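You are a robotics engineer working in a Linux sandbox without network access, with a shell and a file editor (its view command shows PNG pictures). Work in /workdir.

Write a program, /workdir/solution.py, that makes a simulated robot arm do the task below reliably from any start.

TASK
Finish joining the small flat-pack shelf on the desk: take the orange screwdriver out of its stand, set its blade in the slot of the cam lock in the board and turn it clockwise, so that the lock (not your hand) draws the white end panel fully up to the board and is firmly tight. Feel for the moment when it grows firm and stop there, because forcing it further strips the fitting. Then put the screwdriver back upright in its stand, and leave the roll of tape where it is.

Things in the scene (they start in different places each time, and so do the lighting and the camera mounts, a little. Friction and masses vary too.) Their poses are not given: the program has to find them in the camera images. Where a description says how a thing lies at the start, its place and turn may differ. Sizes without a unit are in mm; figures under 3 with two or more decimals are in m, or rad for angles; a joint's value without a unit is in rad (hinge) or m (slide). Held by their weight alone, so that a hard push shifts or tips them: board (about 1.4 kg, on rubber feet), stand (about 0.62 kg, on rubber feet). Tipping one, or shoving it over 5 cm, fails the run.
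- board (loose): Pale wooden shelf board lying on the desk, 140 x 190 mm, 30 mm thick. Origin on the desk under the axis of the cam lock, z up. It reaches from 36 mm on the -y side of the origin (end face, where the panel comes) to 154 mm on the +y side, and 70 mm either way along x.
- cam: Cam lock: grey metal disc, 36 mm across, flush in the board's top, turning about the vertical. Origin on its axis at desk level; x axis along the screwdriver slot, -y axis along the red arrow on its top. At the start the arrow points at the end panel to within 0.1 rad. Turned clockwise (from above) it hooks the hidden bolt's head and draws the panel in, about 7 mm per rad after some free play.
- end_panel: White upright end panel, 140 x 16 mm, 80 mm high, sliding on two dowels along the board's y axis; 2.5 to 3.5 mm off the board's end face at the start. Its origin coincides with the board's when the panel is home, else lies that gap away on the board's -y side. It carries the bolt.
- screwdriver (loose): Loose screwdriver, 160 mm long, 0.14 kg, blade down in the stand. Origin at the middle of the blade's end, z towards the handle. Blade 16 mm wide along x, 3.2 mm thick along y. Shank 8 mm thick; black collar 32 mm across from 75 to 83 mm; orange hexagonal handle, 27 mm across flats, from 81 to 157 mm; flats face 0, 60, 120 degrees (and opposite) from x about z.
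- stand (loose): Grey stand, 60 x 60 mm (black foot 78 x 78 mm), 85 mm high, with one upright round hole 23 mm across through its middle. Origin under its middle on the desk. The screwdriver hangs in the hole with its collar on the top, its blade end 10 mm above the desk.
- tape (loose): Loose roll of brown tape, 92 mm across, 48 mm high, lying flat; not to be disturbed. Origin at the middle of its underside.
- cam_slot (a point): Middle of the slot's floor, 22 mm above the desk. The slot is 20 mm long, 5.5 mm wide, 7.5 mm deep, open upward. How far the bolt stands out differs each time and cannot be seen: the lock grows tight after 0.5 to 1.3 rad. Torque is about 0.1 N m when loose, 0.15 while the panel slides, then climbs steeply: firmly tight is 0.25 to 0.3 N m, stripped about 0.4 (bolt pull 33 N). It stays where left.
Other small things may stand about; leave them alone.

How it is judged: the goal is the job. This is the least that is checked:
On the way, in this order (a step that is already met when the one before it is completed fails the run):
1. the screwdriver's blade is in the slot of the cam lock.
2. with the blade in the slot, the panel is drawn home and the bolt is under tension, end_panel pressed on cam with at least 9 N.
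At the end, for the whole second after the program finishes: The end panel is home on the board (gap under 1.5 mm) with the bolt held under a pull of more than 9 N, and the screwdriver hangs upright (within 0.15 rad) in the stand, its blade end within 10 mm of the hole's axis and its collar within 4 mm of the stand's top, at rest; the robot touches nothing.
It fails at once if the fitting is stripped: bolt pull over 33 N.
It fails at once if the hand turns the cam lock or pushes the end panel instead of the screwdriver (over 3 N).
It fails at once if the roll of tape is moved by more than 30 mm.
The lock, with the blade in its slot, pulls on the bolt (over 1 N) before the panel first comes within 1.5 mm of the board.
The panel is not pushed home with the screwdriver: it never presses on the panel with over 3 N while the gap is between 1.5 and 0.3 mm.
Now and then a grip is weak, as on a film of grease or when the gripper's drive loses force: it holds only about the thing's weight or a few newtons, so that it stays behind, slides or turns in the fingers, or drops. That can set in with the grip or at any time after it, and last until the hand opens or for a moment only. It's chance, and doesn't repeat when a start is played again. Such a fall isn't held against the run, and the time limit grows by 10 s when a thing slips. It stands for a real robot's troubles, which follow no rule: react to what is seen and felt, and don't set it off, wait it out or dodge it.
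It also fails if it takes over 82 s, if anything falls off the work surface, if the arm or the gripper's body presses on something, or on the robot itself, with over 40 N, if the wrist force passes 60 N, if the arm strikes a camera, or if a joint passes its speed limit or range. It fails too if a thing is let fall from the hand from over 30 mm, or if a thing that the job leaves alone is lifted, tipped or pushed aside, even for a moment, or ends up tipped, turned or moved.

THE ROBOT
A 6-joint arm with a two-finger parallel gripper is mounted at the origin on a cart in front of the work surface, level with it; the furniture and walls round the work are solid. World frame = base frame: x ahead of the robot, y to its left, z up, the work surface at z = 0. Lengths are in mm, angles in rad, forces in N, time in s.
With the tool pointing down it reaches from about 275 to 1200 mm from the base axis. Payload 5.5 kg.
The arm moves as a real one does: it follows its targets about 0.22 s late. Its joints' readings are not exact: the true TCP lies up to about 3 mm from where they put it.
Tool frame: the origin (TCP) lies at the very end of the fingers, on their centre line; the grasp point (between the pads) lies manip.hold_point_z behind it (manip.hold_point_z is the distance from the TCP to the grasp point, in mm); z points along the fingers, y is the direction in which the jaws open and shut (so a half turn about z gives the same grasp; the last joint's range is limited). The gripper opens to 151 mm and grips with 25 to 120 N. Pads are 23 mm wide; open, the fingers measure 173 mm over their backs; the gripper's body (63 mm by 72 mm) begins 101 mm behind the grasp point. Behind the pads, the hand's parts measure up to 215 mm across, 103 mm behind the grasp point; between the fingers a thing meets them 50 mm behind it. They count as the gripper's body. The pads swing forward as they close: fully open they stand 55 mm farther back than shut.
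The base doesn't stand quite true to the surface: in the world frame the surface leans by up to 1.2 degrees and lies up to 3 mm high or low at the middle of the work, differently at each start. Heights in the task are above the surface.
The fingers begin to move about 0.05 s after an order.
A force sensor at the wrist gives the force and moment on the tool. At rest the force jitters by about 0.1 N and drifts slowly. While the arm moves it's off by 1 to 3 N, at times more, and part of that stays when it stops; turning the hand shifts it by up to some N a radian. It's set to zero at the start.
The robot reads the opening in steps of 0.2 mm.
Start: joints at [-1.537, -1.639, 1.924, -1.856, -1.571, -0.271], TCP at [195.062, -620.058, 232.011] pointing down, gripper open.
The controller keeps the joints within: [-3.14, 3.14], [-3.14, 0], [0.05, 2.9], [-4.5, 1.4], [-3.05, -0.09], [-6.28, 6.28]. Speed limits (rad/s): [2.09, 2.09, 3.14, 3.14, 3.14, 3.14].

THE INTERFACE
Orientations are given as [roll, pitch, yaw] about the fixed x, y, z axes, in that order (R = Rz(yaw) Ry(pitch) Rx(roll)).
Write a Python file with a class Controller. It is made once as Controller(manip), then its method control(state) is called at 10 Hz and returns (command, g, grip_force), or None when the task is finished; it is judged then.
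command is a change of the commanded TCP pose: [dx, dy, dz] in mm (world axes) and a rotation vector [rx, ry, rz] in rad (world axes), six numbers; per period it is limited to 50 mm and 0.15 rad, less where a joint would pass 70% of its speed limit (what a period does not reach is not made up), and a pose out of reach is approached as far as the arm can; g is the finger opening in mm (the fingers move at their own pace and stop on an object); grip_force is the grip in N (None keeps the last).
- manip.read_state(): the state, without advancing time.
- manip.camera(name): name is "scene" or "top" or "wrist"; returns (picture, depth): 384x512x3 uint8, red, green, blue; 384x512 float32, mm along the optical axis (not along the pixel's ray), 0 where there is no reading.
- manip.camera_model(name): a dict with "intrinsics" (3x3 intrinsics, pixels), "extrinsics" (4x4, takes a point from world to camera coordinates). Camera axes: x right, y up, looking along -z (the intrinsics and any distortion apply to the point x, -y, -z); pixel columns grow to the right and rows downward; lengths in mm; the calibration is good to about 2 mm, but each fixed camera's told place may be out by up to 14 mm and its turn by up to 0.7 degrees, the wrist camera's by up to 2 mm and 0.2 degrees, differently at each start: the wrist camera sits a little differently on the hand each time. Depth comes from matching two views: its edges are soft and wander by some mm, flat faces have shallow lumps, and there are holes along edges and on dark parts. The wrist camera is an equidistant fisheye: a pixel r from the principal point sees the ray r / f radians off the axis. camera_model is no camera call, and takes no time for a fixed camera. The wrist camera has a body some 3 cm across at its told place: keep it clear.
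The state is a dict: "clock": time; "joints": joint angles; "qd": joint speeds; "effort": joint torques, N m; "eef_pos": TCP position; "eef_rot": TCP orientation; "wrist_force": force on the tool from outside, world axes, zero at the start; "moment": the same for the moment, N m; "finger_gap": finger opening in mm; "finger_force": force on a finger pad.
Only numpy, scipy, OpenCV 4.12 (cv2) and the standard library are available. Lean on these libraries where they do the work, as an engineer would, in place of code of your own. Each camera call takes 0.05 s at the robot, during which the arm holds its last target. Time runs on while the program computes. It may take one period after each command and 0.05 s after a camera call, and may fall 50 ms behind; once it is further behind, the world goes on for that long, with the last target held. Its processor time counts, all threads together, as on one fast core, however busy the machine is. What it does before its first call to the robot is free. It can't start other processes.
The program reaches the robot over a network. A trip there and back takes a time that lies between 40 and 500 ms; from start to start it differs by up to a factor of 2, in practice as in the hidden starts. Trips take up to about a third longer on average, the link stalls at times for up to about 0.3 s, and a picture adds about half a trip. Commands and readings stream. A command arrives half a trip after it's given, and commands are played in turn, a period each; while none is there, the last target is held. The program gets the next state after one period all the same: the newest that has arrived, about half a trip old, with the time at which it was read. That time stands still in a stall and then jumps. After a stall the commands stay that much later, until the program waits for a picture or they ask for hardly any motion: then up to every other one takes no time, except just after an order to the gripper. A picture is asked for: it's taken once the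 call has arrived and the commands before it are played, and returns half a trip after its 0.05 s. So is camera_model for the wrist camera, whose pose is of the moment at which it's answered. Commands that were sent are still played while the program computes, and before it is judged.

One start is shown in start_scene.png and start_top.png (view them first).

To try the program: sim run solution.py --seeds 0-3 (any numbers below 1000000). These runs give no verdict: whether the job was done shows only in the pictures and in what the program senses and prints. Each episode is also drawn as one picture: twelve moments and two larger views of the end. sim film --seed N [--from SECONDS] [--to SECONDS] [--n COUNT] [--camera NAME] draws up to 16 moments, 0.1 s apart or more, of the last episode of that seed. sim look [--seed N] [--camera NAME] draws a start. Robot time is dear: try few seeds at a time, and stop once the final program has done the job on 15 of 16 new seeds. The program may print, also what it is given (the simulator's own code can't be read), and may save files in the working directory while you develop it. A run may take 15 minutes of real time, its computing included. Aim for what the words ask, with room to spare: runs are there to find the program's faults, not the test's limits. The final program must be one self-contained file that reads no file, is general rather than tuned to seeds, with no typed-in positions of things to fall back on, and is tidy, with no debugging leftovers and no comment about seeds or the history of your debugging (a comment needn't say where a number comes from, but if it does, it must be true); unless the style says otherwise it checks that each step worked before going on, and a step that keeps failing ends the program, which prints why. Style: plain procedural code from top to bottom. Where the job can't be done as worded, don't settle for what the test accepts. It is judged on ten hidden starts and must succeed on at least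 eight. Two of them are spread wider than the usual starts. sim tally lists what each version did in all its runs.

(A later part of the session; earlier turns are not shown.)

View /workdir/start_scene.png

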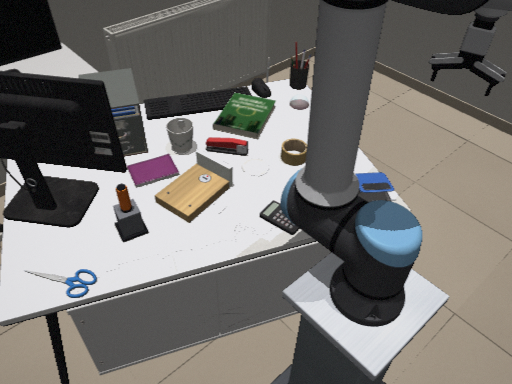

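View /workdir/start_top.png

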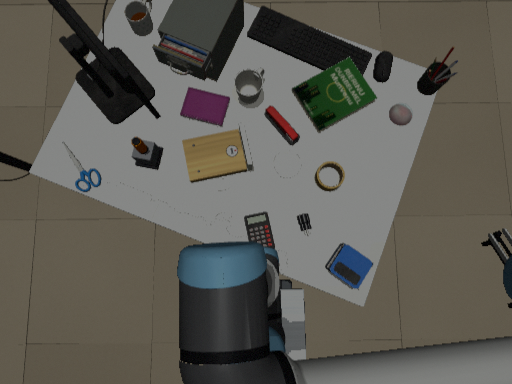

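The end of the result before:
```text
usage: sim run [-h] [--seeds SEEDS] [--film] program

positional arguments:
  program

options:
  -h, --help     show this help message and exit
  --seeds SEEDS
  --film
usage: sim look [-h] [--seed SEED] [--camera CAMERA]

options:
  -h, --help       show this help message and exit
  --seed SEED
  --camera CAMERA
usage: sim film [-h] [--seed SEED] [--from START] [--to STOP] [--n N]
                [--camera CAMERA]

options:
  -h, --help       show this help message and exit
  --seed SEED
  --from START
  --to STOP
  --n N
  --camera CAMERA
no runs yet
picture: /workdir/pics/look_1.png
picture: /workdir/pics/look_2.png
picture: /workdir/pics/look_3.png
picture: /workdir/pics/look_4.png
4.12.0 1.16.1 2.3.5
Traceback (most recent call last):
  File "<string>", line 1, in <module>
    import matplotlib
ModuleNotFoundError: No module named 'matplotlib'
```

```bash
cd /workdir; python3 -c "
import cv2,numpy as np
a=[cv2.imread(f'pics/look_{i}.png') for i in range(1,5)];print(a[0].shape)
cv2.imwrite('m.png',np.vstack([np.hstack(a[:2]),np.hstack(a[2:])]))"
```

View /workdir/m.png

```text
(384, 512, 3)
```

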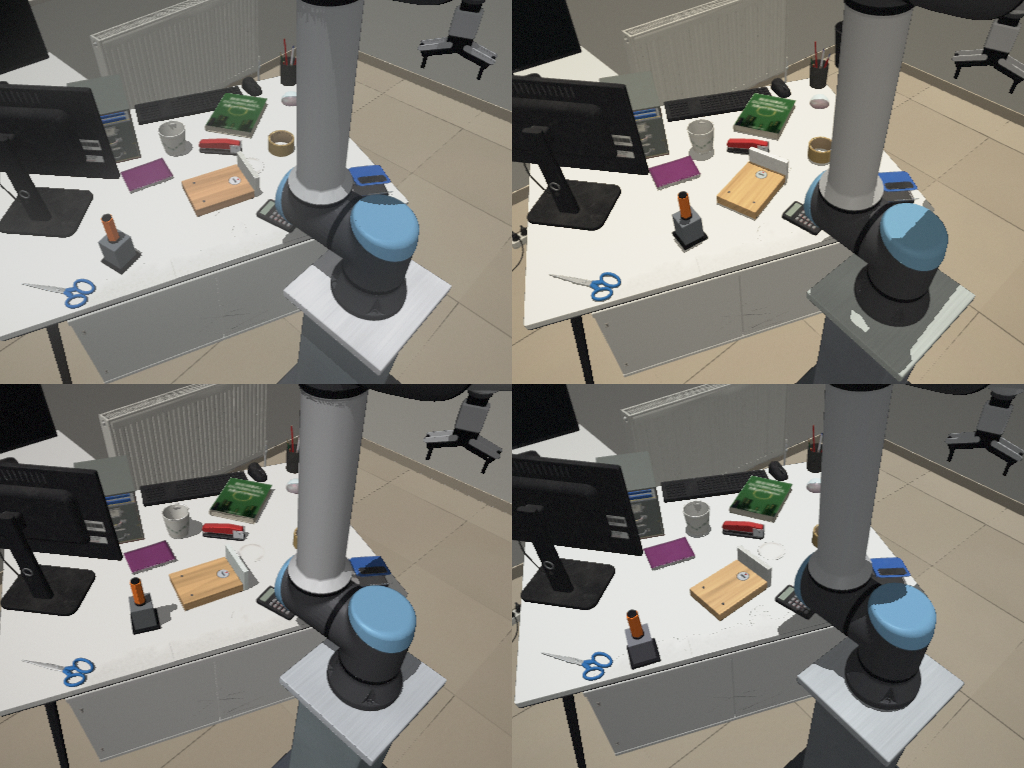

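```bash
cd /workdir; mkdir -p d; cat > cap.py <<'E'
import numpy as np, pickle, time, os
class Controller:
    def __init__(s,m):
        s.m=m; print(m.hold_point_z, [a for a in dir(m) if a[0]!='_'])
    def control(s,st):
        print(st)
        D={}
        for c in ['scene','top','wrist']:
            D[c]=(*s.m.camera(c),s.m.camera_model(c)); print(c,D[c][2],s.m.read_state()['clock'])
        D['st']=st
        pickle.dump(D,open(f'd/start_{len(os.listdir("d"))}.pkl','wb'))
        return None
E
sim run cap.py --seeds 0-1; ls d
```

```text
seed 0: ran (1.73 s)
  peaks (forces smoothed over 0.04 s; joint_speed as a share of its limit): {'wrist_N': 0.03, 'joint_speed': 0.0}
  printed:
    18.0 ['Unreachable', 'camera', 'camera_model', 'hold_point_z', 'read_state']
    {'clock': 0.0, 'joints': array([-1.5370071 , -1.6387038 ,  1.92421371, -1.85629746, -1.57080082,
           -0.27101882]), 'qd': array([ 6.86416138e-05, -5.51841996e-04, -1.09987684e-03, -1.23851180e-04,
           -1.64235002e-03,  3.58551123e-04]), 'effort': array([-3.58285314e-01, -3.90611935e+01, -4.73949819e+01, -4.57835455e+00,
           -1.16969162e-02,  2.77130714e-03]), 'eef_pos': array([ 195.05657846, -620.05043565,  232.00379384]), 'eef_rot': array([ 3.14159067e+00,  9.65813437e-06, -1.26598828e+00]), 'wrist_force': array([0., 0., 0.]), 'moment': array([-6.73817462e-05, -9.48082696e-04,  5.73505083e-04]), 'finger_force': 0.0, 'finger_gap': 150.72}
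    scene {'intrinsics': array([[443.95150836,   0.        , 250.9311634 ],
           [  0.        , 443.95150836, 189.59967948],
           [  0.        ,   0.        ,   1.        ]]), 'extrinsics': array([[-6.99080341e-01, -7.14478776e-01, -2.84034463e-02,
             2.90594309e+02],
           [ 4.93161474e-01, -5.10534701e-01,  7.04376376e-01,
            -2.46525126e+02],
           [-5.17762916e-01,  4.78408192e-01,  7.09258179e-01,
            -1.15357228e+03],
           [ 0.00000000e+00,  0.00000000e+00,  0.00000000e+00,
             1.00000000e+00]])} 0.1
    top {'intrinsics': array([[420.27545995,   0.        , 253.56773248],
           [  0.        , 420.27545995, 197.83716762],
           [  0.        ,   0.        ,   1.        ]]), 'extrinsics': array([[-3.09661683e-03, -9.99950964e-01, -9.40641742e-03,
             2.27701320e+01],
           [ 9.84366497e-01, -4.70461968e-03,  1.76069491e-01,
            -4.70645891e+02],
           [-1.76105111e-01, -8.71414242e-03,  9.84332796e-01,
            -1.28410820e+03],
           [ 0.00000000e+00,  0.00000000e+00,  0.00000000e+00,
             1.00000000e+00]])} 0.225
    wrist {'intrinsics': array([[297.31863964,   0.        , 250.92916298],
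           [  0.        , 297.31863964, 196.74940924],
           [  0.        ,   0.        ,   1.        ]]), 'extrinsics': array([[-9.54233967e-01, -2.99059216e-01,  1.05914569e-03,
             9.60138518e+00],
           [ 2.82876750e-01, -9.03737130e-01, -3.21309732e-01,
            -5.50987406e+02],
           [ 9.70478258e-02, -3.06305052e-01,  9.46973566e-01,
            -6.67256284e+02],
           [ 0.00000000e+00,  0.00000000e+00,  0.00000000e+00,
             1.00000000e+00]])} 0.4083
seed 1: ran (1.75 s)
  peaks (forces smoothed over 0.04 s; joint_speed as a share of its limit): {'wrist_N': 0.04, 'joint_speed': 0.0}
  printed:
    18.0 ['Unreachable', 'camera', 'camera_model', 'hold_point_z', 'read_state']
    {'clock': 0.0, 'joints': array([-1.53699858, -1.63869581,  1.92420134, -1.85630588, -1.57079859,
           -0.27099577]), 'qd': array([ 1.45529971e-04,  4.72673553e-04, -1.40533378e-05, -8.23966435e-04,
            2.34710754e-03,  8.30443872e-04]), 'effort': array([ 7.08102108e-01, -4.00382604e+01, -4.72058897e+01, -4.54087306e+00,
            4.84003263e-02,  6.67615853e-03]), 'eef_pos': array([ 195.06311754, -620.05944252,  232.00805496]), 'eef_rot': array([ 3.14158940e+00, -3.26241426e-06, -1.26600281e+00]), 'wrist_force': array([0., 0., 0.]), 'moment': array([0.01098882, 0.00732546, 0.00414071]), 'finger_force': 0.0, 'finger_gap': 150.72}
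    scene {'intrinsics': array([[443.95150836,   0.        , 250.9311634 ],
           [  0.        , 443.95150836, 189.59967948],
           [  0.        ,   0.        ,   1.        ]]), 'extrinsics': array([[-6.62936645e-01, -7.48664025e-01,  4.14518108e-03,
             3.37860023e+02],
           [ 5.30835310e-01, -4.66132128e-01,  7.07767414e-01,
            -2.68393718e+02],
           [-5.27947799e-01,  4.71405363e-01,  7.06433369e-01,
            -1.14275914e+03],
           [ 0.00000000e+00,  0.00000000e+00,  0.00000000e+00,
             1.00000000e+00]])} 0.1083
    top {'intrinsics': array([[420.27545995,   0.        , 253.56773248],
           [  0.        , 420.27545995, 197.83716762],
           [  0.        ,   0.        ,   1.        ]]), 'extrinsics': array([[-1.88190472e-02, -9.99822905e-01, -3.64288826e-05,
             2.28769693e+01],
           [ 9.90452609e-01, -1.86476525e-02,  1.36586579e-01,
            -4.28621743e+02],
           [-1.36563069e-01,  2.53434818e-03,  9.90628137e-01,
            -1.29037068e+03],
           [ 0.00000000e+00,  0.00000000e+00,  0.00000000e+00,
             1.00000000e+00]])} 0.2417
    wrist {'intrinsics': array([[297.31863964,   0.        , 250.92916298],
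           [  0.        , 297.31863964, 196.74940924],
           [  0.        ,   0.        ,   1.        ]]), 'extrinsics': array([[-9.54233907e-01, -2.99059408e-01,  1.05911147e-03,
             9.60217207e+00],
           [ 2.82876935e-01, -9.03737042e-01, -3.21309817e-01,
            -5.50987449e+02],
           [ 9.70478819e-02, -3.06305123e-01,  9.46973537e-01,
            -6.67256209e+02],
           [ 0.00000000e+00,  0.00000000e+00,  0.00000000e+00,
             1.00000000e+00]])} 0.425
2 run
start_0.pkl
start_1.pkl
```

```bash
cd /workdir; cat > u.py <<'E'
import numpy as np,cv2,pickle
from scipy.spatial.transform import Rotation as Ro
np.set_printoptions(precision=3,suppress=True,linewidth=150)
def cloud(dep,M,fish=False):
    K=M['intrinsics'];T=np.linalg.inv(M['extrinsics'])
    v,u=np.mgrid[:384,:512];x=(u-K[0,2])/K[0,0];y=(v-K[1,2])/K[1,1]
    if fish:
        r=np.hypot(x,y)+1e-9;s=np.tan(r)/r;x=x*s;y=y*s
    return np.dstack([x*dep,-y*dep,-dep])@T[:3,:3].T+T[:3,3]
def hm(P,dep,lo=-10,hi=200):
    a=cv2.applyColorMap(np.clip((P[...,2]-lo)/(hi-lo)*255,0,255).astype('u1'),cv2.COLORMAP_TURBO);a[dep==0]=0;return a
E
python3 -c "
from u import *
D=pickle.load(open('d/start_0.pkl','rb'))
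r=[]
for c in ['scene','top','wrist']:
    im,d,M=D[c];P=cloud(d,M,c=='wrist');r.append(np.vstack([im[...,::-1],hm(P,d)]));print(np.linalg.inv(M['extrinsics']))
cv2.imwrite('m.png',np.hstack(r))
st=D['st'];T=np.eye(4);T[:3,:3]=Ro.from_euler('xyz',st['eef_rot']).as_matrix();T[:3,3]=st['eef_pos']
print(np.linalg.inv(T)@np.linalg.inv(M['extrinsics']))
im,d,M=D['top'];P=cloud(d,M)
# ortho
o=np.zeros((700,900,3),'u1');h=np.zeros((700,900),'f4')
for c in ['top','scene']:
  im,d,M=D[c];P=cloud(d,M)
  m=(d>0)&(P[...,2]>200)&(P[...,0]>400)&(P[...,1]>0)&(P[...,0]<1200);p=P[m]
  for x in range(400,1200,100): print(x,[int(p[(abs(p[:,0]-x-50)<50)&(abs(p[:,1]-y-50)<50),2].max(initial=0)) for y in range(0,800,100)])
im,d,M=D['top'];P=cloud(d,M)
for v,u in [(150,230),(150,145),(175,330),(88,250)]:print(P[v,u])
"
```

View /workdir/m.png

```text
[[  -0.663    0.531   -0.528 -236.865]
 [  -0.749   -0.466    0.471  666.539]
 [   0.004    0.708    0.706  995.843]
 [   0.       0.       0.       1.   ]]
[[  -0.019    0.99    -0.137  248.743]
 [  -1.      -0.019    0.003   18.15 ]
 [  -0.       0.137    0.991 1336.822]
 [   0.       0.       0.       1.   ]]
[[  -0.954    0.283    0.097  229.78 ]
 [  -0.299   -0.904   -0.306 -699.46 ]
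 [   0.001   -0.321    0.947  454.826]
 [   0.       0.       0.       1.   ]]
[[  -0.001    0.947    0.321   86.16 ]
 [   1.       0.001   -0.001   -9.288]
 [  -0.001    0.321   -0.947 -222.818]
 [   0.       0.       0.       1.   ]]
400 [0, 0, 0, 0, 0, 0, 0, 0]
500 [0, 0, 0, 0, 0, 0, 0, 0]
600 [0, 0, 0, 419, 0, 0, 0, 0]
700 [0, 0, 0, 421, 418, 295, 0, 0]
800 [0, 0, 0, 0, 416, 378, 0, 0]
900 [0, 0, 0, 0, 0, 346, 215, 0]
1000 [0, 0, 0, 0, 0, 0, 0, 0]
1100 [0, 0, 0, 0, 0, 0, 0, 0]
400 [0, 0, 0, 0, 0, 0, 0, 0]
500 [0, 0, 0, 0, 0, 0, 0, 0]
600 [0, 0, 411, 418, 0, 0, 0, 0]
700 [0, 0, 402, 418, 415, 0, 0, 0]
800 [0, 208, 362, 411, 417, 356, 0, 0]
900 [0, 253, 309, 364, 415, 363, 0, 0]
1000 [0, 213, 248, 318, 327, 0, 0, 0]
1100 [0, 0, 233, 0, 0, 0, 0, 0]
[596.948  89.654 -19.362]
[599.814 368.477 -10.038]
[ 506.405 -237.33   -18.204]
[808.279  19.678 -13.923]
```

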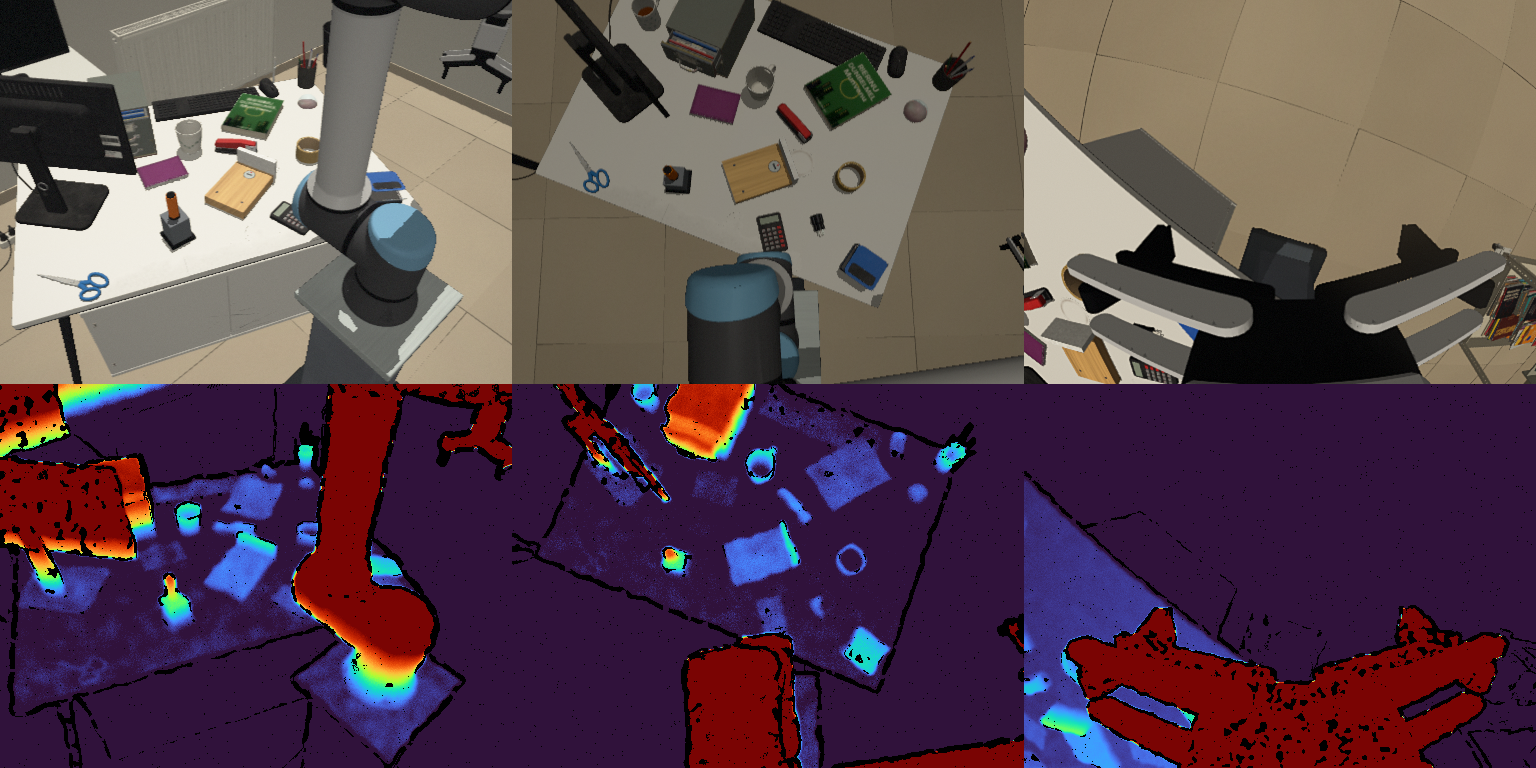

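```bash
cd /workdir; cat > t1.py <<'E'
from u import *
for f in (0,1):
  D=pickle.load(open(f'd/start_{f}.pkl','rb'))
  r=[]
  for c in ['top','scene']:
    im,d,M=D[c];P=cloud(d,M);hsv=cv2.cvtColor(im,cv2.COLOR_RGB2HSV)
    ok=(d>0)&(abs(P[...,2])<35)&(P[...,0]>350)&(P[...,0]<900)&(abs(P[...,1])<500)
    p=P[ok];A=np.c_[p[:,:2],np.ones(len(p))];w=np.ones(len(p),bool)
    for t in (15,8,5,3,3):
        k=np.linalg.lstsq(A[w],p[w,2],rcond=None)[0];w=abs(A@k-p[:,2])<t
    h=P[...,2]-P[...,0]*k[0]-P[...,1]*k[1]-k[2]
    print(c,k,w.mean())
    for nm,m in (('or',(h>80)&(h<175)&(hsv[...,0]>4)&(hsv[...,0]<20)&(hsv[...,1]>140)),('wood',(h>18)&(h<42)&(hsv[...,0]>8)&(hsv[...,0]<28)&(hsv[...,1]>60))):
        n,l,s,_=cv2.connectedComponentsWithStats((m&(d>0)).astype('u1'))
        for i in range(1,n):
            if s[i,4]>8: print(nm,s[i,4],np.median(P[l==i],0),np.median(hsv[l==i],0),np.median(h[l==i]))
    r.append(cv2.resize(im[100:280,80:300,::-1],None,fx=3.5,fy=3.5,interpolation=cv2.INTER_CUBIC))
cv2.imwrite('m.png',np.hstack(r))
E
python3 t1.py
```

View /workdir/m.png

```text
top [-0.013  0.007 -7.826] 0.41788965052253063
or 89 [491.119 288.03  111.369] [ 12. 247.  59.] 123.59576878018639
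wood 78 [1080.375  414.119   14.821] [ 12. 242.  57.] 33.95005411191562
wood 11 [ 819.438 -157.147    2.622] [ 22. 113.  24.] 22.548122984752162
wood 2406 [510.309  43.803  16.122] [ 18. 137. 130.] 30.408506418867645
wood 278 [ 494.998 -254.877   13.887] [ 20. 130.  85.] 30.35524970443223
scene [-0.006  0.002 -7.125] 0.35707323865218604
or 186 [508.653 285.926 110.895] [ 12. 205. 132.] 120.44319287696729
wood 269 [ 520.735 -250.879   18.667] [ 19. 106. 105.] 29.352992616014124
wood 1896 [525.509  42.523  18.672] [ 18. 114. 229.] 28.744047417641077
top [0.001 0.012 7.202] 0.45742788461538464
or 99 [531.694 393.18  136.381] [ 13. 251.  70.] 124.17863174687736
wood 56 [1096.83   387.125   47.129] [ 12.  235.5  59. ] 34.74445242088253
wood 9 [ 833.162 -181.31    30.148] [ 23. 120.  30.] 24.592127884449564
wood 2334 [545.597  48.138  36.727] [ 16.  121.  128.5] 28.494736269921376
wood 271 [ 553.713 -260.562   34.86 ] [ 20. 113.  91.] 30.30505957833774
scene [0.003 0.015 0.119] 0.36247227984834396
or 14 [515.04  405.288 168.232] [ 10. 144. 153.] 160.50491184099775
or 12 [508.356 407.496 143.403] [ 10. 141. 145.] 135.57922559617722
wood 312 [ 531.525 -257.39    28.212] [ 19.  79. 114.] 30.47982272218364
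wood 1950 [516.076  50.824  31.464] [ 15.  95. 199.] 28.78642254004557
```

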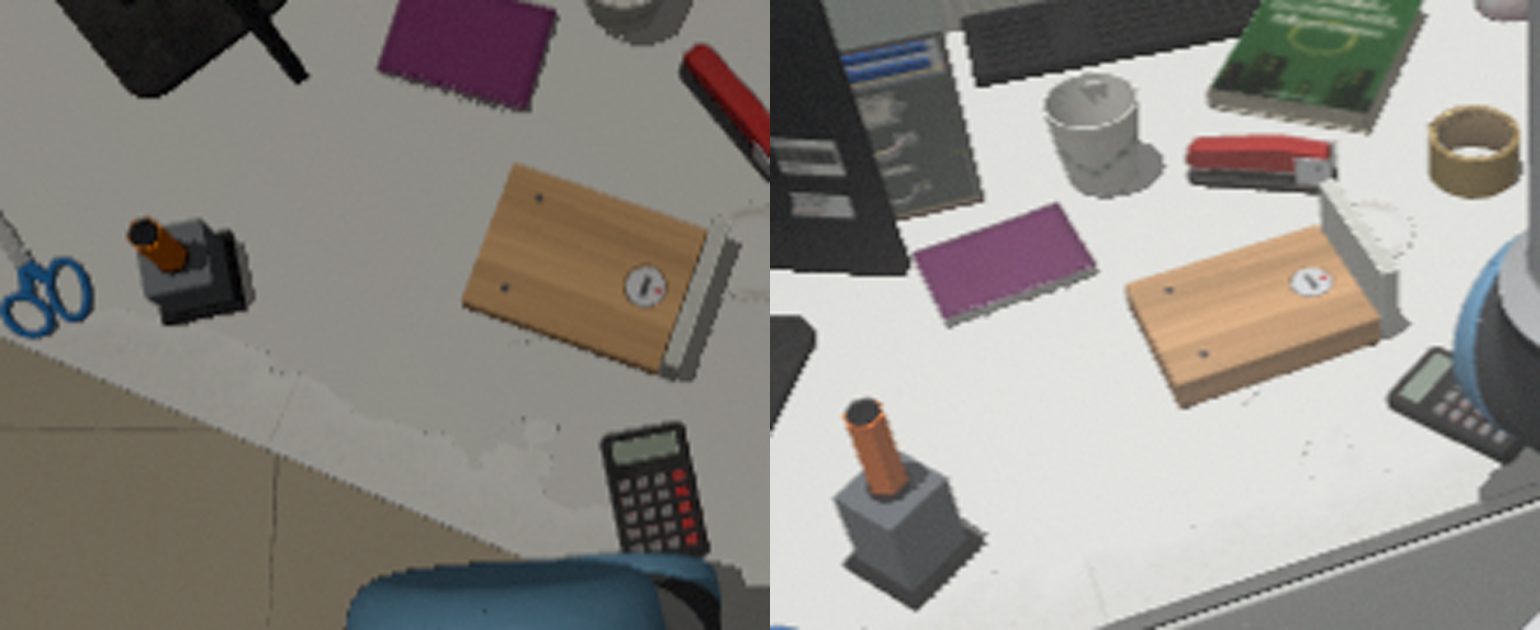

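```bash
cd /workdir; cat > ex1.py <<'E'
import numpy as np, cv2, pickle, time
from scipy.spatial.transform import Rotation as Ro
np.set_printoptions(precision=3,suppress=True,linewidth=150)
def cloud(dep,M,fish=False):
    K=M['intrinsics'];T=np.linalg.inv(M['extrinsics'])
    v,u=np.mgrid[:384,:512];x=(u-K[0,2])/K[0,0];y=(v-K[1,2])/K[1,1]
    if fish:
        r=np.hypot(x,y)+1e-9;s=np.tan(r)/r;x=x*s;y=y*s
    return np.dstack([x*dep,-y*dep,-dep])@T[:3,:3].T+T[:3,3]
def down(y): return Ro.from_euler('xyz',[np.pi,0,y])
class Controller:
    def __init__(s,m): s.m=m;s.g=151;s.gen=s.run();s.D={};s.log=[]
    def control(s,st):
        s.st=st;s.log.append(st)
        r=next(s.gen,None)
        return None if r is None else (r,s.g,40)
    def move(s,p,R,v=400):
        p=np.array(p,float);d=p-s.p;w=(R*s.R.inv()).as_rotvec()
        n=int(max(3,np.linalg.norm(d)/v*15,np.linalg.norm(w)/1.2*15))+1
        t=np.linspace(0,1,n+1);t=np.diff(t*t*(3-2*t))
        for k in t: yield np.r_[d*k,w*k]
        s.p=p;s.R=R
        for i in range(8): yield np.zeros(6)
        print(s.st['clock'],s.st['eef_pos']-p,s.st['wrist_force'],s.st['moment'])
    def snap(s,n,c='wrist'):
        s.D[n]=(*s.m.camera(c),s.m.camera_model(c),s.st);return s.D[n]
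    def run(s):
        s.p=s.st['eef_pos'].copy();s.R=Ro.from_euler('xyz',s.st['eef_rot'])
        im,d,M,_=s.snap('top','top');s.snap('scene','scene')
        P=cloud(d,M);hsv=cv2.cvtColor(im,cv2.COLOR_RGB2HSV);h=P[...,2]
        def big(m):
            n,l,st,_=cv2.connectedComponentsWithStats((m&(d>0)).astype('u1'));return np.median(P[l==1+st[1:,4].argmax()],0)
        sd=big((h>80)&(h<175)&(hsv[...,0]>4)&(hsv[...,0]<20)&(hsv[...,1]>140))
        b=big((h>0)&(h<60)&(hsv[...,0]>8)&(hsv[...,0]<28)&(hsv[...,1]>60))
        print(sd,b)
        yield from s.move([b[0],b[1]-55,200],down(-.3))
        s.snap('b0')
        yield from s.move([b[0],b[1]-55,130],down(-.3))
        s.snap('b1')
        yield from s.move([b[0]-30,b[1]-55,70],down(-.3))
        s.snap('b2')
        yield from s.move([b[0],b[1]-55,220],down(0))
        yield from s.move([sd[0],sd[1],220],down(0))
        s.snap('s0')
        yield from s.move([sd[0],sd[1],150],down(0))
        s.snap('s1')
        yield from s.move([sd[0]-100,sd[1],170],down(0))
        s.snap('s2')
        s.g=50
        yield from s.move([sd[0],sd[1],190],down(-1))
        s.snap('s3')
        s.D['log']=s.log
        pickle.dump(s.D,open(f'd/ex1_{int(sd[1])}.pkl','wb'))
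E
sim run ex1.py --seeds 0-1; ls d
```

```text
seed 0: ran (16.92 s)
  peaks (forces smoothed over 0.04 s; joint_speed as a share of its limit): {'wrist_N': 2.26, 'joint_speed': 0.37}
  printed:
    [530.156 392.106 140.185] [545.108  48.07   37.231]
    3.725 [-0.017 -0.035 -0.002] [-0.958 -0.175 -0.114] [0.005 0.036 0.009]
    5.1083 [ 0.003 -0.009  0.077] [-0.778 -0.181  0.027] [0.002 0.046 0.005]
    6.4917 [ 0.039 -0.013  0.081] [-0.517 -0.094 -0.089] [-0.005  0.043  0.009]
    8.075 [-0.004 -0.014 -0.084] [-0.569 -0.143 -0.122] [0.013 0.042 0.002]
    10.375 [ 0.009 -0.063  0.008] [-0.666 -0.374  0.065] [-0.009  0.048  0.007]
    11.7667 [ 0.009 -0.     0.085] [-0.725 -0.343  0.02 ] [-0.007  0.053  0.003]
    13.15 [ 0.109 -0.006 -0.01 ] [-0.481 -0.397 -0.017] [-0.014  0.054 -0.004]
    15.425 [-0.016 -0.009 -0.004] [-0.298 -0.03   0.055] [0.004 0.024 0.009]
seed 1: ran (16.61 s)
  peaks (forces smoothed over 0.04 s; joint_speed as a share of its limit): {'wrist_N': 2.24, 'joint_speed': 0.38}
  printed:
    [492.012 288.687 119.221] [510.368  43.869  15.525]
    3.6417 [-0.014 -0.035  0.011] [ 0.33   0.528 -0.103] [ 0.012 -0.002  0.026]
    5.0333 [ 0.    -0.003  0.083] [0.249 0.426 0.179] [-0.005  0.009 -0.001]
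    6.425 [0.027 0.005 0.064] [0.174 0.605 0.092] [0.002 0.029 0.007]
    8.0167 [-0.013 -0.003 -0.093] [0.284 0.532 0.147] [ 0.005  0.007 -0.002]
    10.0167 [-0.002 -0.063 -0.003] [ 0.052  0.567 -0.102] [0.002 0.022 0.002]
    11.4 [-0.012  0.007  0.07 ] [0.292 0.498 0.056] [0.004 0.019 0.011]
    12.7917 [ 0.103  0.007 -0.013] [0.11  0.726 0.168] [0.008 0.023 0.012]
    15.0917 [-0.025 -0.001 -0.009] [0.025 0.114 0.05 ] [-0.002  0.014  0.019]
seed 0 drawn, picture: /workdir/pics/film_4_0.png
seed 1 drawn, picture: /workdir/pics/film_4_1.png
2 run
ex1_288.pkl
ex1_392.pkl
start_0.pkl
start_1.pkl
```

```bash
cd /workdir; python3 -c "
from u import *
D=pickle.load(open('d/ex1_288.pkl','rb'))
r=[D[k][0][...,::-1] for k in ['b0','b1','b2','s0','s1','s2','s3']]
im,d,M,_=D['s1'];r.append(hm(cloud(d,M,1),d));im,d,M,_=D['b1'];r.append(hm(cloud(d,M,1),d,-10,50))
cv2.imwrite('m.png',np.vstack([np.hstack(r[i:i+3]) for i in (0,3,6)]))"
```

View /workdir/m.png

View /workdir/pics/film_4_0.png

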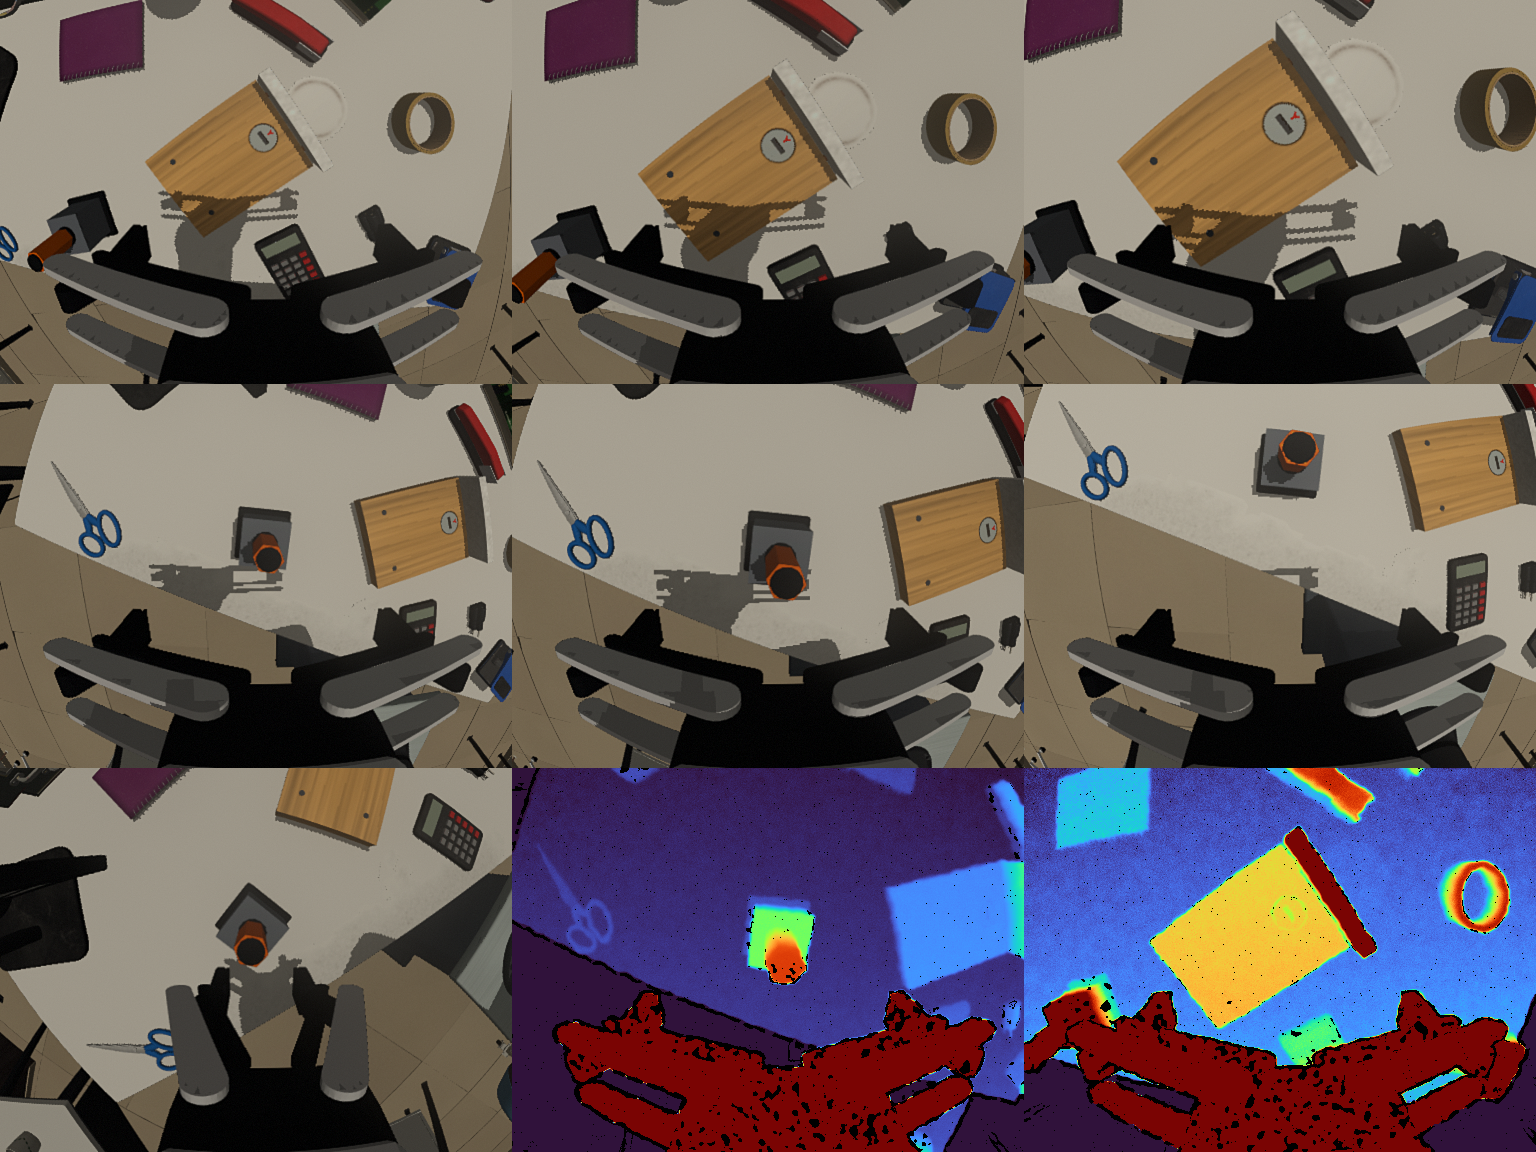

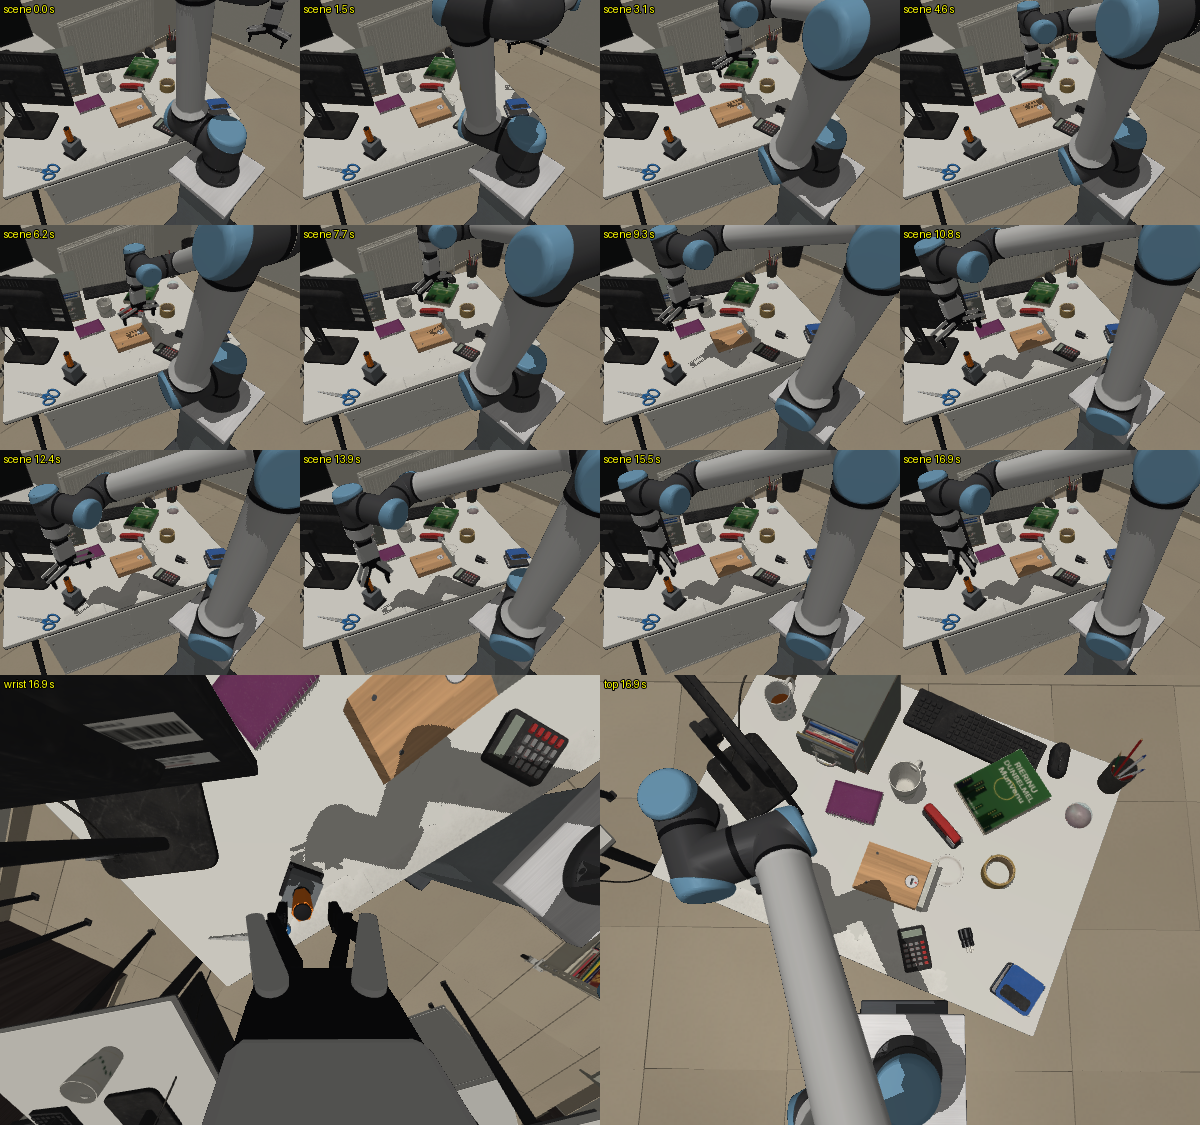

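```bash
cd /workdir; cat >> u.py <<'E'
def proj(P,M):
    K=M['intrinsics'];E=M['extrinsics'];c=P@E[:3,:3].T+E[:3,3]
    x,y,z=c[...,0],-c[...,1],-c[...,2];r=np.hypot(x,y)+1e-9;s=np.arctan2(r,z)/r
    return np.stack([K[0,0]*x*s+K[0,2],K[1,1]*y*s+K[1,2]],-1)
def ortho(im,M,c,half,res):
    a=np.arange(-half,half+1e-6,res);X,Y=np.meshgrid(a,-a)
    P=np.dstack([X+c[0],Y+c[1],X*0+c[2]]);return cv2.remap(im,proj(P,M).astype('f4'),None,cv2.INTER_CUBIC)
E
cat > t2.py <<'E'
from u import *
rows=[]
for f in (288,392):
  D=pickle.load(open(f'd/ex1_{f}.pkl','rb'));r=[]
  for k in ['b0','b1','b2','s0','s1','s2','s3']:
    im,d,M,st=D[k];P=cloud(d,M,1);hsv=cv2.cvtColor(im,cv2.COLOR_RGB2HSV)
    near=(d>0)&(np.hypot(*(P[...,:2]-st['eef_pos'][:2]).transpose(2,0,1))<200)
    p=P[near&(abs(P[...,2])<15)];A=np.c_[p[:,:2]-[520,150],np.ones(len(p))];w=np.ones(len(p),bool)
    for t in (5,3,2,1.5,1.5):
        kk=np.linalg.lstsq(A[w],p[w,2],rcond=None)[0];w=abs(A@kk-p[:,2])<t
    h=P[...,2]-(P[...,:2]-[520,150])@kk[:2]-kk[2]
    if k[0]=='b':
        m=near&(abs(h-30)<3)&(hsv[...,1]<60)
    else: m=near&(abs(h-169)<5)&(hsv[...,2]<70)
    n,l,s,_=cv2.connectedComponentsWithStats(m.astype('u1'));i=1+s[1:,4].argmax();c=P[l==i].mean(0);c[2]=np.median(P[l==i][:,2])
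    print(f,k,kk*[1e3,1e3,1],c,np.median(h[l==i]),np.median(h[near&(abs(h-85)<4)]))
    if k!='b0':r.append(ortho(im,M,c,26,.2)[...,::-1])
  rows.append(np.hstack(r))
cv2.imwrite('m.png',np.vstack(rows))
E
python3 t2.py
```

View /workdir/m.png

```text
288 b0 [-20.78    3.619  -0.951] [541.406 -27.342  27.569] 29.624428407038124 81.44483643508674
288 b1 [-20.726   3.5    -1.135] [541.829 -27.381  27.682] 29.908972391463838 81.40276564602169
288 b2 [-20.338   3.531  -1.28 ] [541.277 -28.798  27.531] 29.848318819251812 81.3450242586109
288 s0 [-23.881   1.703  -2.53 ] [506.355 280.9   169.291] 171.28292267781018 85.51357324270445
288 s1 [-23.939   1.995  -2.758] [508.094 281.033 169.183] 171.41899214069895 85.60284411878517
288 s2 [-25.344   2.147  -2.92 ] [505.919 280.113 169.108] 171.387725388438 85.52964224226086
288 s3 [-22.921   3.281  -2.733] [508.631 280.899 169.253] 171.30306799106555 85.71229778197979
392 b0 [-3.516 17.254  8.411] [518.806  -8.874  34.781] 29.07912706129522 81.27380933052443
392 b1 [-3.651 17.457  7.688] [519.531  -9.189  34.543] 29.590063434315223 81.19561743218671
392 b2 [-3.699 17.265  7.041] [519.578 -10.345  33.91 ] 29.665531365771464 81.27726134659486
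392 s0 [-7.066 15.118  6.034] [531.498 403.951 179.435] 169.63031751441946 84.9033920208451
392 s1 [-7.495 15.402  5.282] [531.879 403.263 178.846] 169.74909686720218 84.75834065025352
392 s2 [-8.192 15.215  5.311] [527.539 402.752 179.131] 170.03042688248524 84.92103939033399
392 s3 [-5.69  16.043  5.552] [530.38  405.174 179.373] 169.81497870424025 84.81626593975426
```

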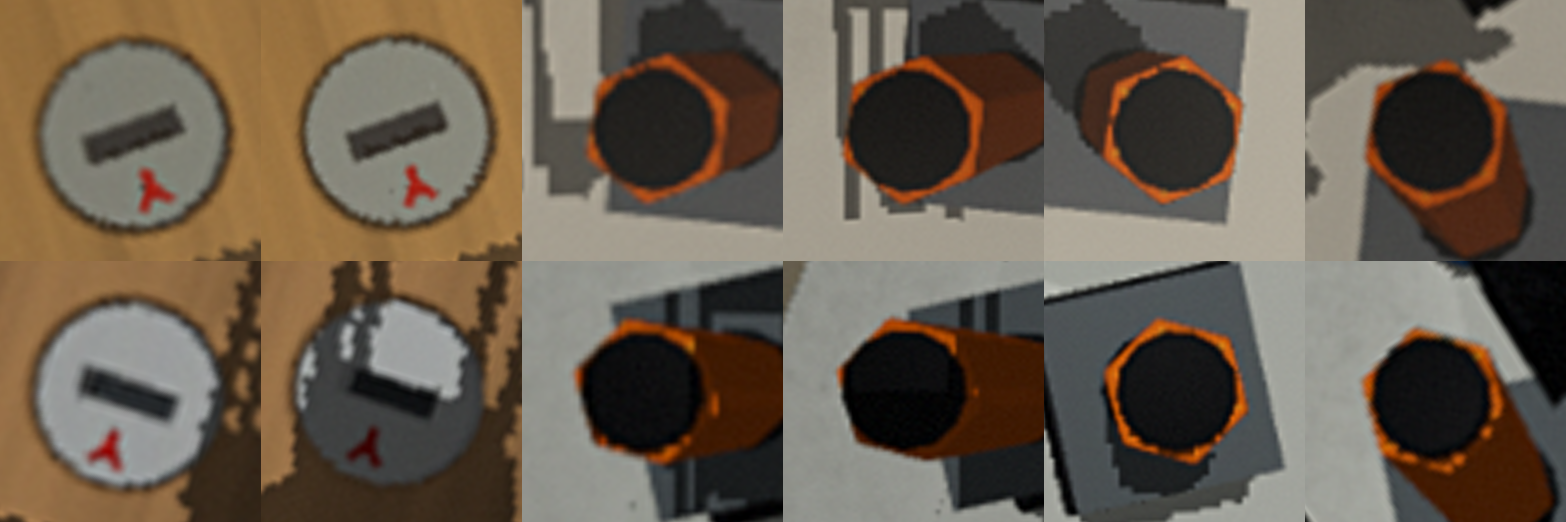

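```bash
cd /workdir; cat > core.py <<'E'
from types import SimpleNamespace

import cv2
import numpy as np
from scipy import ndimage, optimize
from scipy.spatial.transform import Rotation

cv2.setNumThreads(1)

PERIOD = 0.1
UP = np.array([0.0, 0.0, 1.0])

BOARD_TOP = 30.0
SLOT_FLOOR = 22.0
STAND_TOP = 85.0
HANGING_TIP = 10.0
DRIVER_LENGTH = 160.0
HANDLE_TOP = 157.0
HANDLE_WIDTH = 27.0
REACH = 100.0
GRIP = 60.0


class Failure(Exception):
    pass


def wrap(angle, period=2 * np.pi):
    return (angle + period / 2) % period - period / 2


def heading(angle):
    return np.stack([np.cos(angle), np.sin(angle), np.zeros_like(angle)], axis=-1)


def about_z(angle):
    return Rotation.from_rotvec(UP * angle)


def pointing_down(yaw):
    return Rotation.from_euler("xyz", [np.pi, 0.0, yaw])


def yaw_of(rot):
    x = rot.apply([1.0, 0.0, 0.0])
    return np.arctan2(x[1], x[0])


def at_height(point, z):
    return np.array([point[0], point[1], z])


def read(bot, state):
    to_desk = bot.desk_rot.inv()
    bot.clock = state["clock"]
    bot.pos = to_desk.apply(state["eef_pos"] - bot.desk_pos)
    bot.rot = to_desk * Rotation.from_euler("xyz", state["eef_rot"])
    bot.force = to_desk.apply(state["wrist_force"])
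    bot.moment = to_desk.apply(state["moment"])
    bot.gap = state["finger_gap"]
    bot.state = state


def step(bot, shift=(0.0, 0.0, 0.0), turn=(0.0, 0.0, 0.0)):
    bot.goal_pos = bot.goal_pos + shift
    bot.goal_rot = Rotation.from_rotvec(turn) * bot.goal_rot
    command = np.r_[bot.desk_rot.apply(shift), bot.desk_rot.apply(turn)]
    read(bot, (yield command, bot.opening, bot.grip))


def pause(bot, periods):
    for _ in range(periods):
        yield from step(bot)


def settle(bot):
    for _ in range(20):
        yield from step(bot)
        if (np.linalg.norm(bot.goal_pos - bot.pos) < 0.4 and (bot.goal_rot * bot.rot.inv()).magnitude() < 0.004):
            return


def glide(bot, pos, rot=None, speed=400.0, spin=1.2):
    shift = pos - bot.goal_pos
    turn = np.zeros(3) if rot is None else (rot * bot.goal_rot.inv()).as_rotvec()
    length = np.linalg.norm(shift)
    duration = max(1.5 * length / speed, 1.5 * np.linalg.norm(turn) / spin, np.sqrt(6 * length / 1500))
    t = np.linspace(0, 1, int(duration / PERIOD) + 2)
    for share in np.diff(t * t * (3 - 2 * t)):
        yield from step(bot, shift * share, turn * share)


def move(bot, pos, rot=None, speed=400.0):
    yield from glide(bot, pos, rot, speed)
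    yield from settle(bot)


def look(bot, name="wrist"):
    rgb, depth = bot.manip.camera(name)
    model = bot.manip.camera_model(name)
    return make_view(bot, name, rgb, depth, model)


def make_view(bot, name, rgb, depth, model):
    pose = np.linalg.inv(model["extrinsics"])
    to_desk = bot.desk_rot.inv()
    view = SimpleNamespace(rgb=rgb.astype(np.float32), hsv=cv2.cvtColor(rgb, cv2.COLOR_RGB2HSV),
                           k=np.array(model["intrinsics"]), fisheye=name == "wrist",
                           pos=to_desk.apply(pose[:3, 3] - bot.desk_pos),
                           axes=to_desk.as_matrix() @ pose[:3, :3] * [1, -1, -1])
    rows, cols = np.indices(depth.shape)
    x, y = (cols - view.k[0, 2]) / view.k[0, 0], (rows - view.k[1, 2]) / view.k[1, 1]
    if view.fisheye:
        r = np.hypot(x, y) + 1e-9
        x, y = x * np.tan(r) / r, y * np.tan(r) / r
    depth = np.where(depth > 0, depth, np.nan)
    view.points = np.dstack([x * depth, y * depth, depth]) @ view.axes.T + view.pos
    return view


def sample(view, image, points):
    x, y, z = np.moveaxis((points - view.pos) @ view.axes, -1, 0)
    r = np.hypot(x, y) + 1e-9
    scale = np.arctan2(r, z) / r if view.fisheye else 1 / z
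    pixels = [view.k[1, 1] * y * scale + view.k[1, 2], view.k[0, 0] * x * scale + view.k[0, 2]]
    return ndimage.map_coordinates(image, pixels, order=1, mode="nearest")


def near(view, centre, radius):
    return np.linalg.norm(view.points[..., :2] - centre[:2], axis=-1) < radius


def blobs(mask, least):
    count, labels, stats, _ = cv2.connectedComponentsWithStats(mask.astype(np.uint8))
    order = sorted(range(1, count), key=lambda i: -stats[i, cv2.CC_STAT_AREA])
    return [labels == i for i in order if stats[i, cv2.CC_STAT_AREA] >= least]


def fit_desk(points):
    points = points[np.abs(points[:, 2]) < 40][::5]
    rows = np.c_[points[:, :2], np.ones(len(points))]
    counts, edges = np.histogram(points[:, 2], bins=20, range=(-40, 40))
    plane = np.array([0.0, 0.0, edges[counts.argmax()] + 2])
    for tolerance in (12, 8, 5, 3, 3, 2):
        close = np.abs(rows @ plane - points[:, 2]) < tolerance
        plane = np.linalg.lstsq(rows[close], points[close, 2], rcond=None)[0]
    return plane


def heights(view, centre, radius):
    plane = fit_desk(view.points[near(view, centre, radius)])
    return view.points[..., 2] - view.points[..., :2] @ plane[:2] - plane[2]


def orange(view):
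    hue, saturation, value = np.moveaxis(view.hsv, -1, 0)
    return (hue >= 5) & (hue <= 19) & (saturation > 165) & (value > 25)


def wooden(view):
    hue, saturation, _ = np.moveaxis(view.hsv, -1, 0)
    return (hue >= 9) & (hue <= 28) & (saturation > 65)


def edge_score(view, image, points, normals, contrast):
    inside, outside = sample(view, image, np.stack([points - normals, points + normals]))
    return np.tanh((inside - outside) / contrast).mean()


def maximise(score, start, steps):
    start = np.asarray(start, float)
    simplex = np.vstack([start, start + np.diag(steps)])
    best = optimize.minimize(lambda x: -score(x), start, method="Nelder-Mead",
                             options=dict(initial_simplex=simplex, xatol=0.01, fatol=1e-3, maxfev=150))
    return best.x, -best.fun


def find_ring(view, image, centre, span, inner, outer):
    offsets = np.arange(-span, span + 1.0)
    grid = np.dstack([*np.meshgrid(offsets, offsets), np.zeros((offsets.size,) * 2)]) + centre
    r = np.hypot(*np.mgrid[-outer[1]:outer[1] + 1, -outer[1]:outer[1] + 1])
    disc, ring = r <= inner, (r >= outer[0]) & (r <= outer[1])
    response = cv2.filter2D(sample(view, image, grid), -1, disc / disc.sum() - ring / ring.sum())
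    return grid[np.unravel_index(response.argmax(), response.shape)]


def find_cam(view, guess, span):
    z = view.points[..., 2]
    top = near(view, guess, span) & wooden(view) & (np.abs(z - BOARD_TOP) < 10)
    if top.sum() < 200:
        return None
    red, green, blue = np.moveaxis(view.rgb, -1, 0)
    grey = (blue - green) / (blue + green + 10)
    level = np.median(z[top])
    on_board = np.where(np.abs(z - level) > 12, 0.0, grey)
    centre = find_ring(view, on_board, at_height(guess, level), span, 16, (21, 30))
    rim = top & near(view, centre, 45)
    if rim.sum() < 100:
        return None
    level = np.median(z[rim])
    rays = heading(np.linspace(0, 2 * np.pi, 72, endpoint=False))
    (x, y, radius), roundness = maximise(
        lambda p: edge_score(view, grey, [p[0], p[1], level] + p[2] * rays, 1.2 * rays, 0.25),
        [centre[0], centre[1], 18.5], [1, 1, 0.5])
    centre = np.array([x, y, level])
    angles = np.arange(0, 2 * np.pi, 0.02)
    redness = np.clip((red - green) / (red + green + 10) - 0.15, 0, None)
    weight = sample(view, redness, centre + np.arange(7.0, 16.0)[:, None, None] * heading(angles)).sum(axis=0)
    arrow = np.angle(np.sum(weight * np.exp(1j * angles)))
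    dark = -np.log(view.rgb.mean(axis=-1) + 5)
    along, side = np.meshgrid(np.linspace(-9, 9, 19), [-1.0, 1.0])

    def slot_score(p):
        normals = side[..., None] * heading(p[0] + np.pi / 2)
        return edge_score(view, dark, centre + along[..., None] * heading(p[0]) + 2.75 * normals + p[1] * heading(p[0] + np.pi / 2), normals, 0.6)

    (angle, off), sharpness = maximise(slot_score, [arrow + np.pi / 2, 0], [0.05, 0.3])
    return SimpleNamespace(pos=centre, angle=angle, arrow=arrow + np.pi / 2, q=np.array([radius, roundness, sharpness, off, weight.sum()]))


def find_handle(view, guess):
    z = view.points[..., 2]
    top = blobs(near(view, guess, 60) & (np.abs(z - 168) < 14), 150)
    if not top:
        return None
    level = np.percentile(z[top[0]], 65)
    centre = np.median(view.points[top[0] & (z > level - 4)], axis=0)
    level -= DRIVER_LENGTH - HANDLE_TOP
    red, _, blue = np.moveaxis(view.rgb, -1, 0)
    glow = np.sqrt(np.clip(red - blue, 0, None))
    faces, along = np.meshgrid(np.arange(6) * np.pi / 3, np.linspace(-7, 7, 8))
    rays = heading(np.linspace(0, 2 * np.pi, 36, endpoint=False))

    def hexagon_score(p):
        normals = heading(faces + p[2])
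        points = [p[0], p[1], level] + HANDLE_WIDTH / 2 * normals + along[..., None] * heading(faces + p[2] + np.pi / 2)
        return edge_score(view, glow, points, 0.8 * normals, 6.0)

    (x, y), _ = maximise(lambda p: edge_score(view, -glow, [p[0], p[1], level + 3] + 12 * rays, 2 * rays, 6.0), centre[:2], [2, 2])
    turn = max(np.arange(0, np.pi / 3, 0.08), key=lambda a: hexagon_score([x, y, a]))
    (x, y, turn), score = maximise(hexagon_score, [x, y, turn], [0.7, 0.7, 0.05])
    return SimpleNamespace(pos=np.array([x, y, level - HANDLE_TOP]), flat=turn, q=score)
E
cat > t3.py <<'E'
from u import *
from core import *
import time
for f in (288,392):
  D=pickle.load(open(f'd/ex1_{f}.pkl','rb'));r=[]
  bot=SimpleNamespace(desk_rot=Rotation.identity(),desk_pos=np.zeros(3))
  v=make_view(bot,'wrist',*D['b0'][:3]);pl=fit_desk(v.points[near(v,D['b0'][3]['eef_pos'],250)])
  bot.desk_pos=UP*pl[2];bot.desk_rot=Rotation.align_vectors([[-pl[0],-pl[1],1]],[UP])[0]
  for k in ['b0','b1','b2','s0','s1','s2','s3']:
    t=time.time();v=make_view(bot,'wrist',*D[k][:3]);g=D[k][3]['eef_pos']+[100*(k=='s2'),0,0]
    print(k,find_cam(v,g,100) if k[0]=='b' else find_handle(v,g),time.time()-t)
E
python3 t3.py
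```

```text
b0 namespace(pos=array([541.968, -28.131,  30.526]), angle=np.float64(0.3440344295770509), arrow=np.float64(0.3258814773828369), q=array([18.854,  0.654,  0.795,  0.132, 34.515])) 0.18597030639648438
b1 namespace(pos=array([542.068, -28.377,  30.329]), angle=np.float64(0.3500554477401582), arrow=np.float64(0.3201039706893769), q=array([18.716,  0.684,  0.838,  0.085, 41.39 ])) 0.1284792423248291
b2 namespace(pos=array([542.166, -29.036,  30.208]), angle=np.float64(0.3451571924164422), arrow=np.float64(0.319942043490661), q=array([18.622,  0.696,  0.884,  0.139, 36.772])) 0.10566115379333496
s0 namespace(pos=array([503.073, 281.577,   9.376]), flat=np.float64(0.8809924875308168), q=np.float64(0.6927182078361511)) 0.13856124877929688
s1 namespace(pos=array([503.468, 281.302,   9.304]), flat=np.float64(0.909093501682132), q=np.float64(0.7231679558753967)) 0.05444455146789551
s2 namespace(pos=array([502.678, 280.493,   9.252]), flat=np.float64(-0.13239810206234992), q=np.float64(0.8484748005867004)) 0.05390000343322754
s3 namespace(pos=array([504.722, 281.663,   9.353]), flat=np.float64(0.9058414684652919), q=np.float64(0.6222730278968811)) 0.047594547271728516
b0 namespace(pos=array([519.176,  -9.006,  30.16 ]), angle=np.float64(-0.3309664893780868), arrow=np.float64(-0.36578551119910885), q=array([18.995,  0.661,  0.89 ,  0.037, 24.307])) 0.08418035507202148
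b1 namespace(pos=array([519.468,  -9.483,  29.477]), angle=np.float64(-0.3378495800884273), arrow=np.float64(-0.37389694336967727), q=array([18.919,  0.668,  0.917,  0.024, 34.181])) 0.09259843826293945
b2 namespace(pos=array([519.342, -10.133,  28.877]), angle=np.float64(-0.2929166970012548), arrow=np.float64(-0.38623992774466287), q=array([18.674,  0.668,  0.903,  0.249, 36.579])) 0.09153246879577637
s0 namespace(pos=array([528.568, 406.888,   6.662]), flat=np.float64(0.3003016631402394), q=np.float64(0.536767840385437)) 0.0568845272064209
s1 namespace(pos=array([534.043, 406.241,   6.056]), flat=np.float64(0.4719756288476291), q=np.float64(0.2737428843975067)) 0.06972074508666992
s2 namespace(pos=array([527.473, 405.742,   6.412]), flat=np.float64(0.274133806088405), q=np.float64(0.9593226313591003)) 0.06153130531311035
s3 namespace(pos=array([528.592, 407.361,   6.344]), flat=np.float64(0.2525482730207608), q=np.float64(0.6229605674743652)) 0.07273387908935547
```

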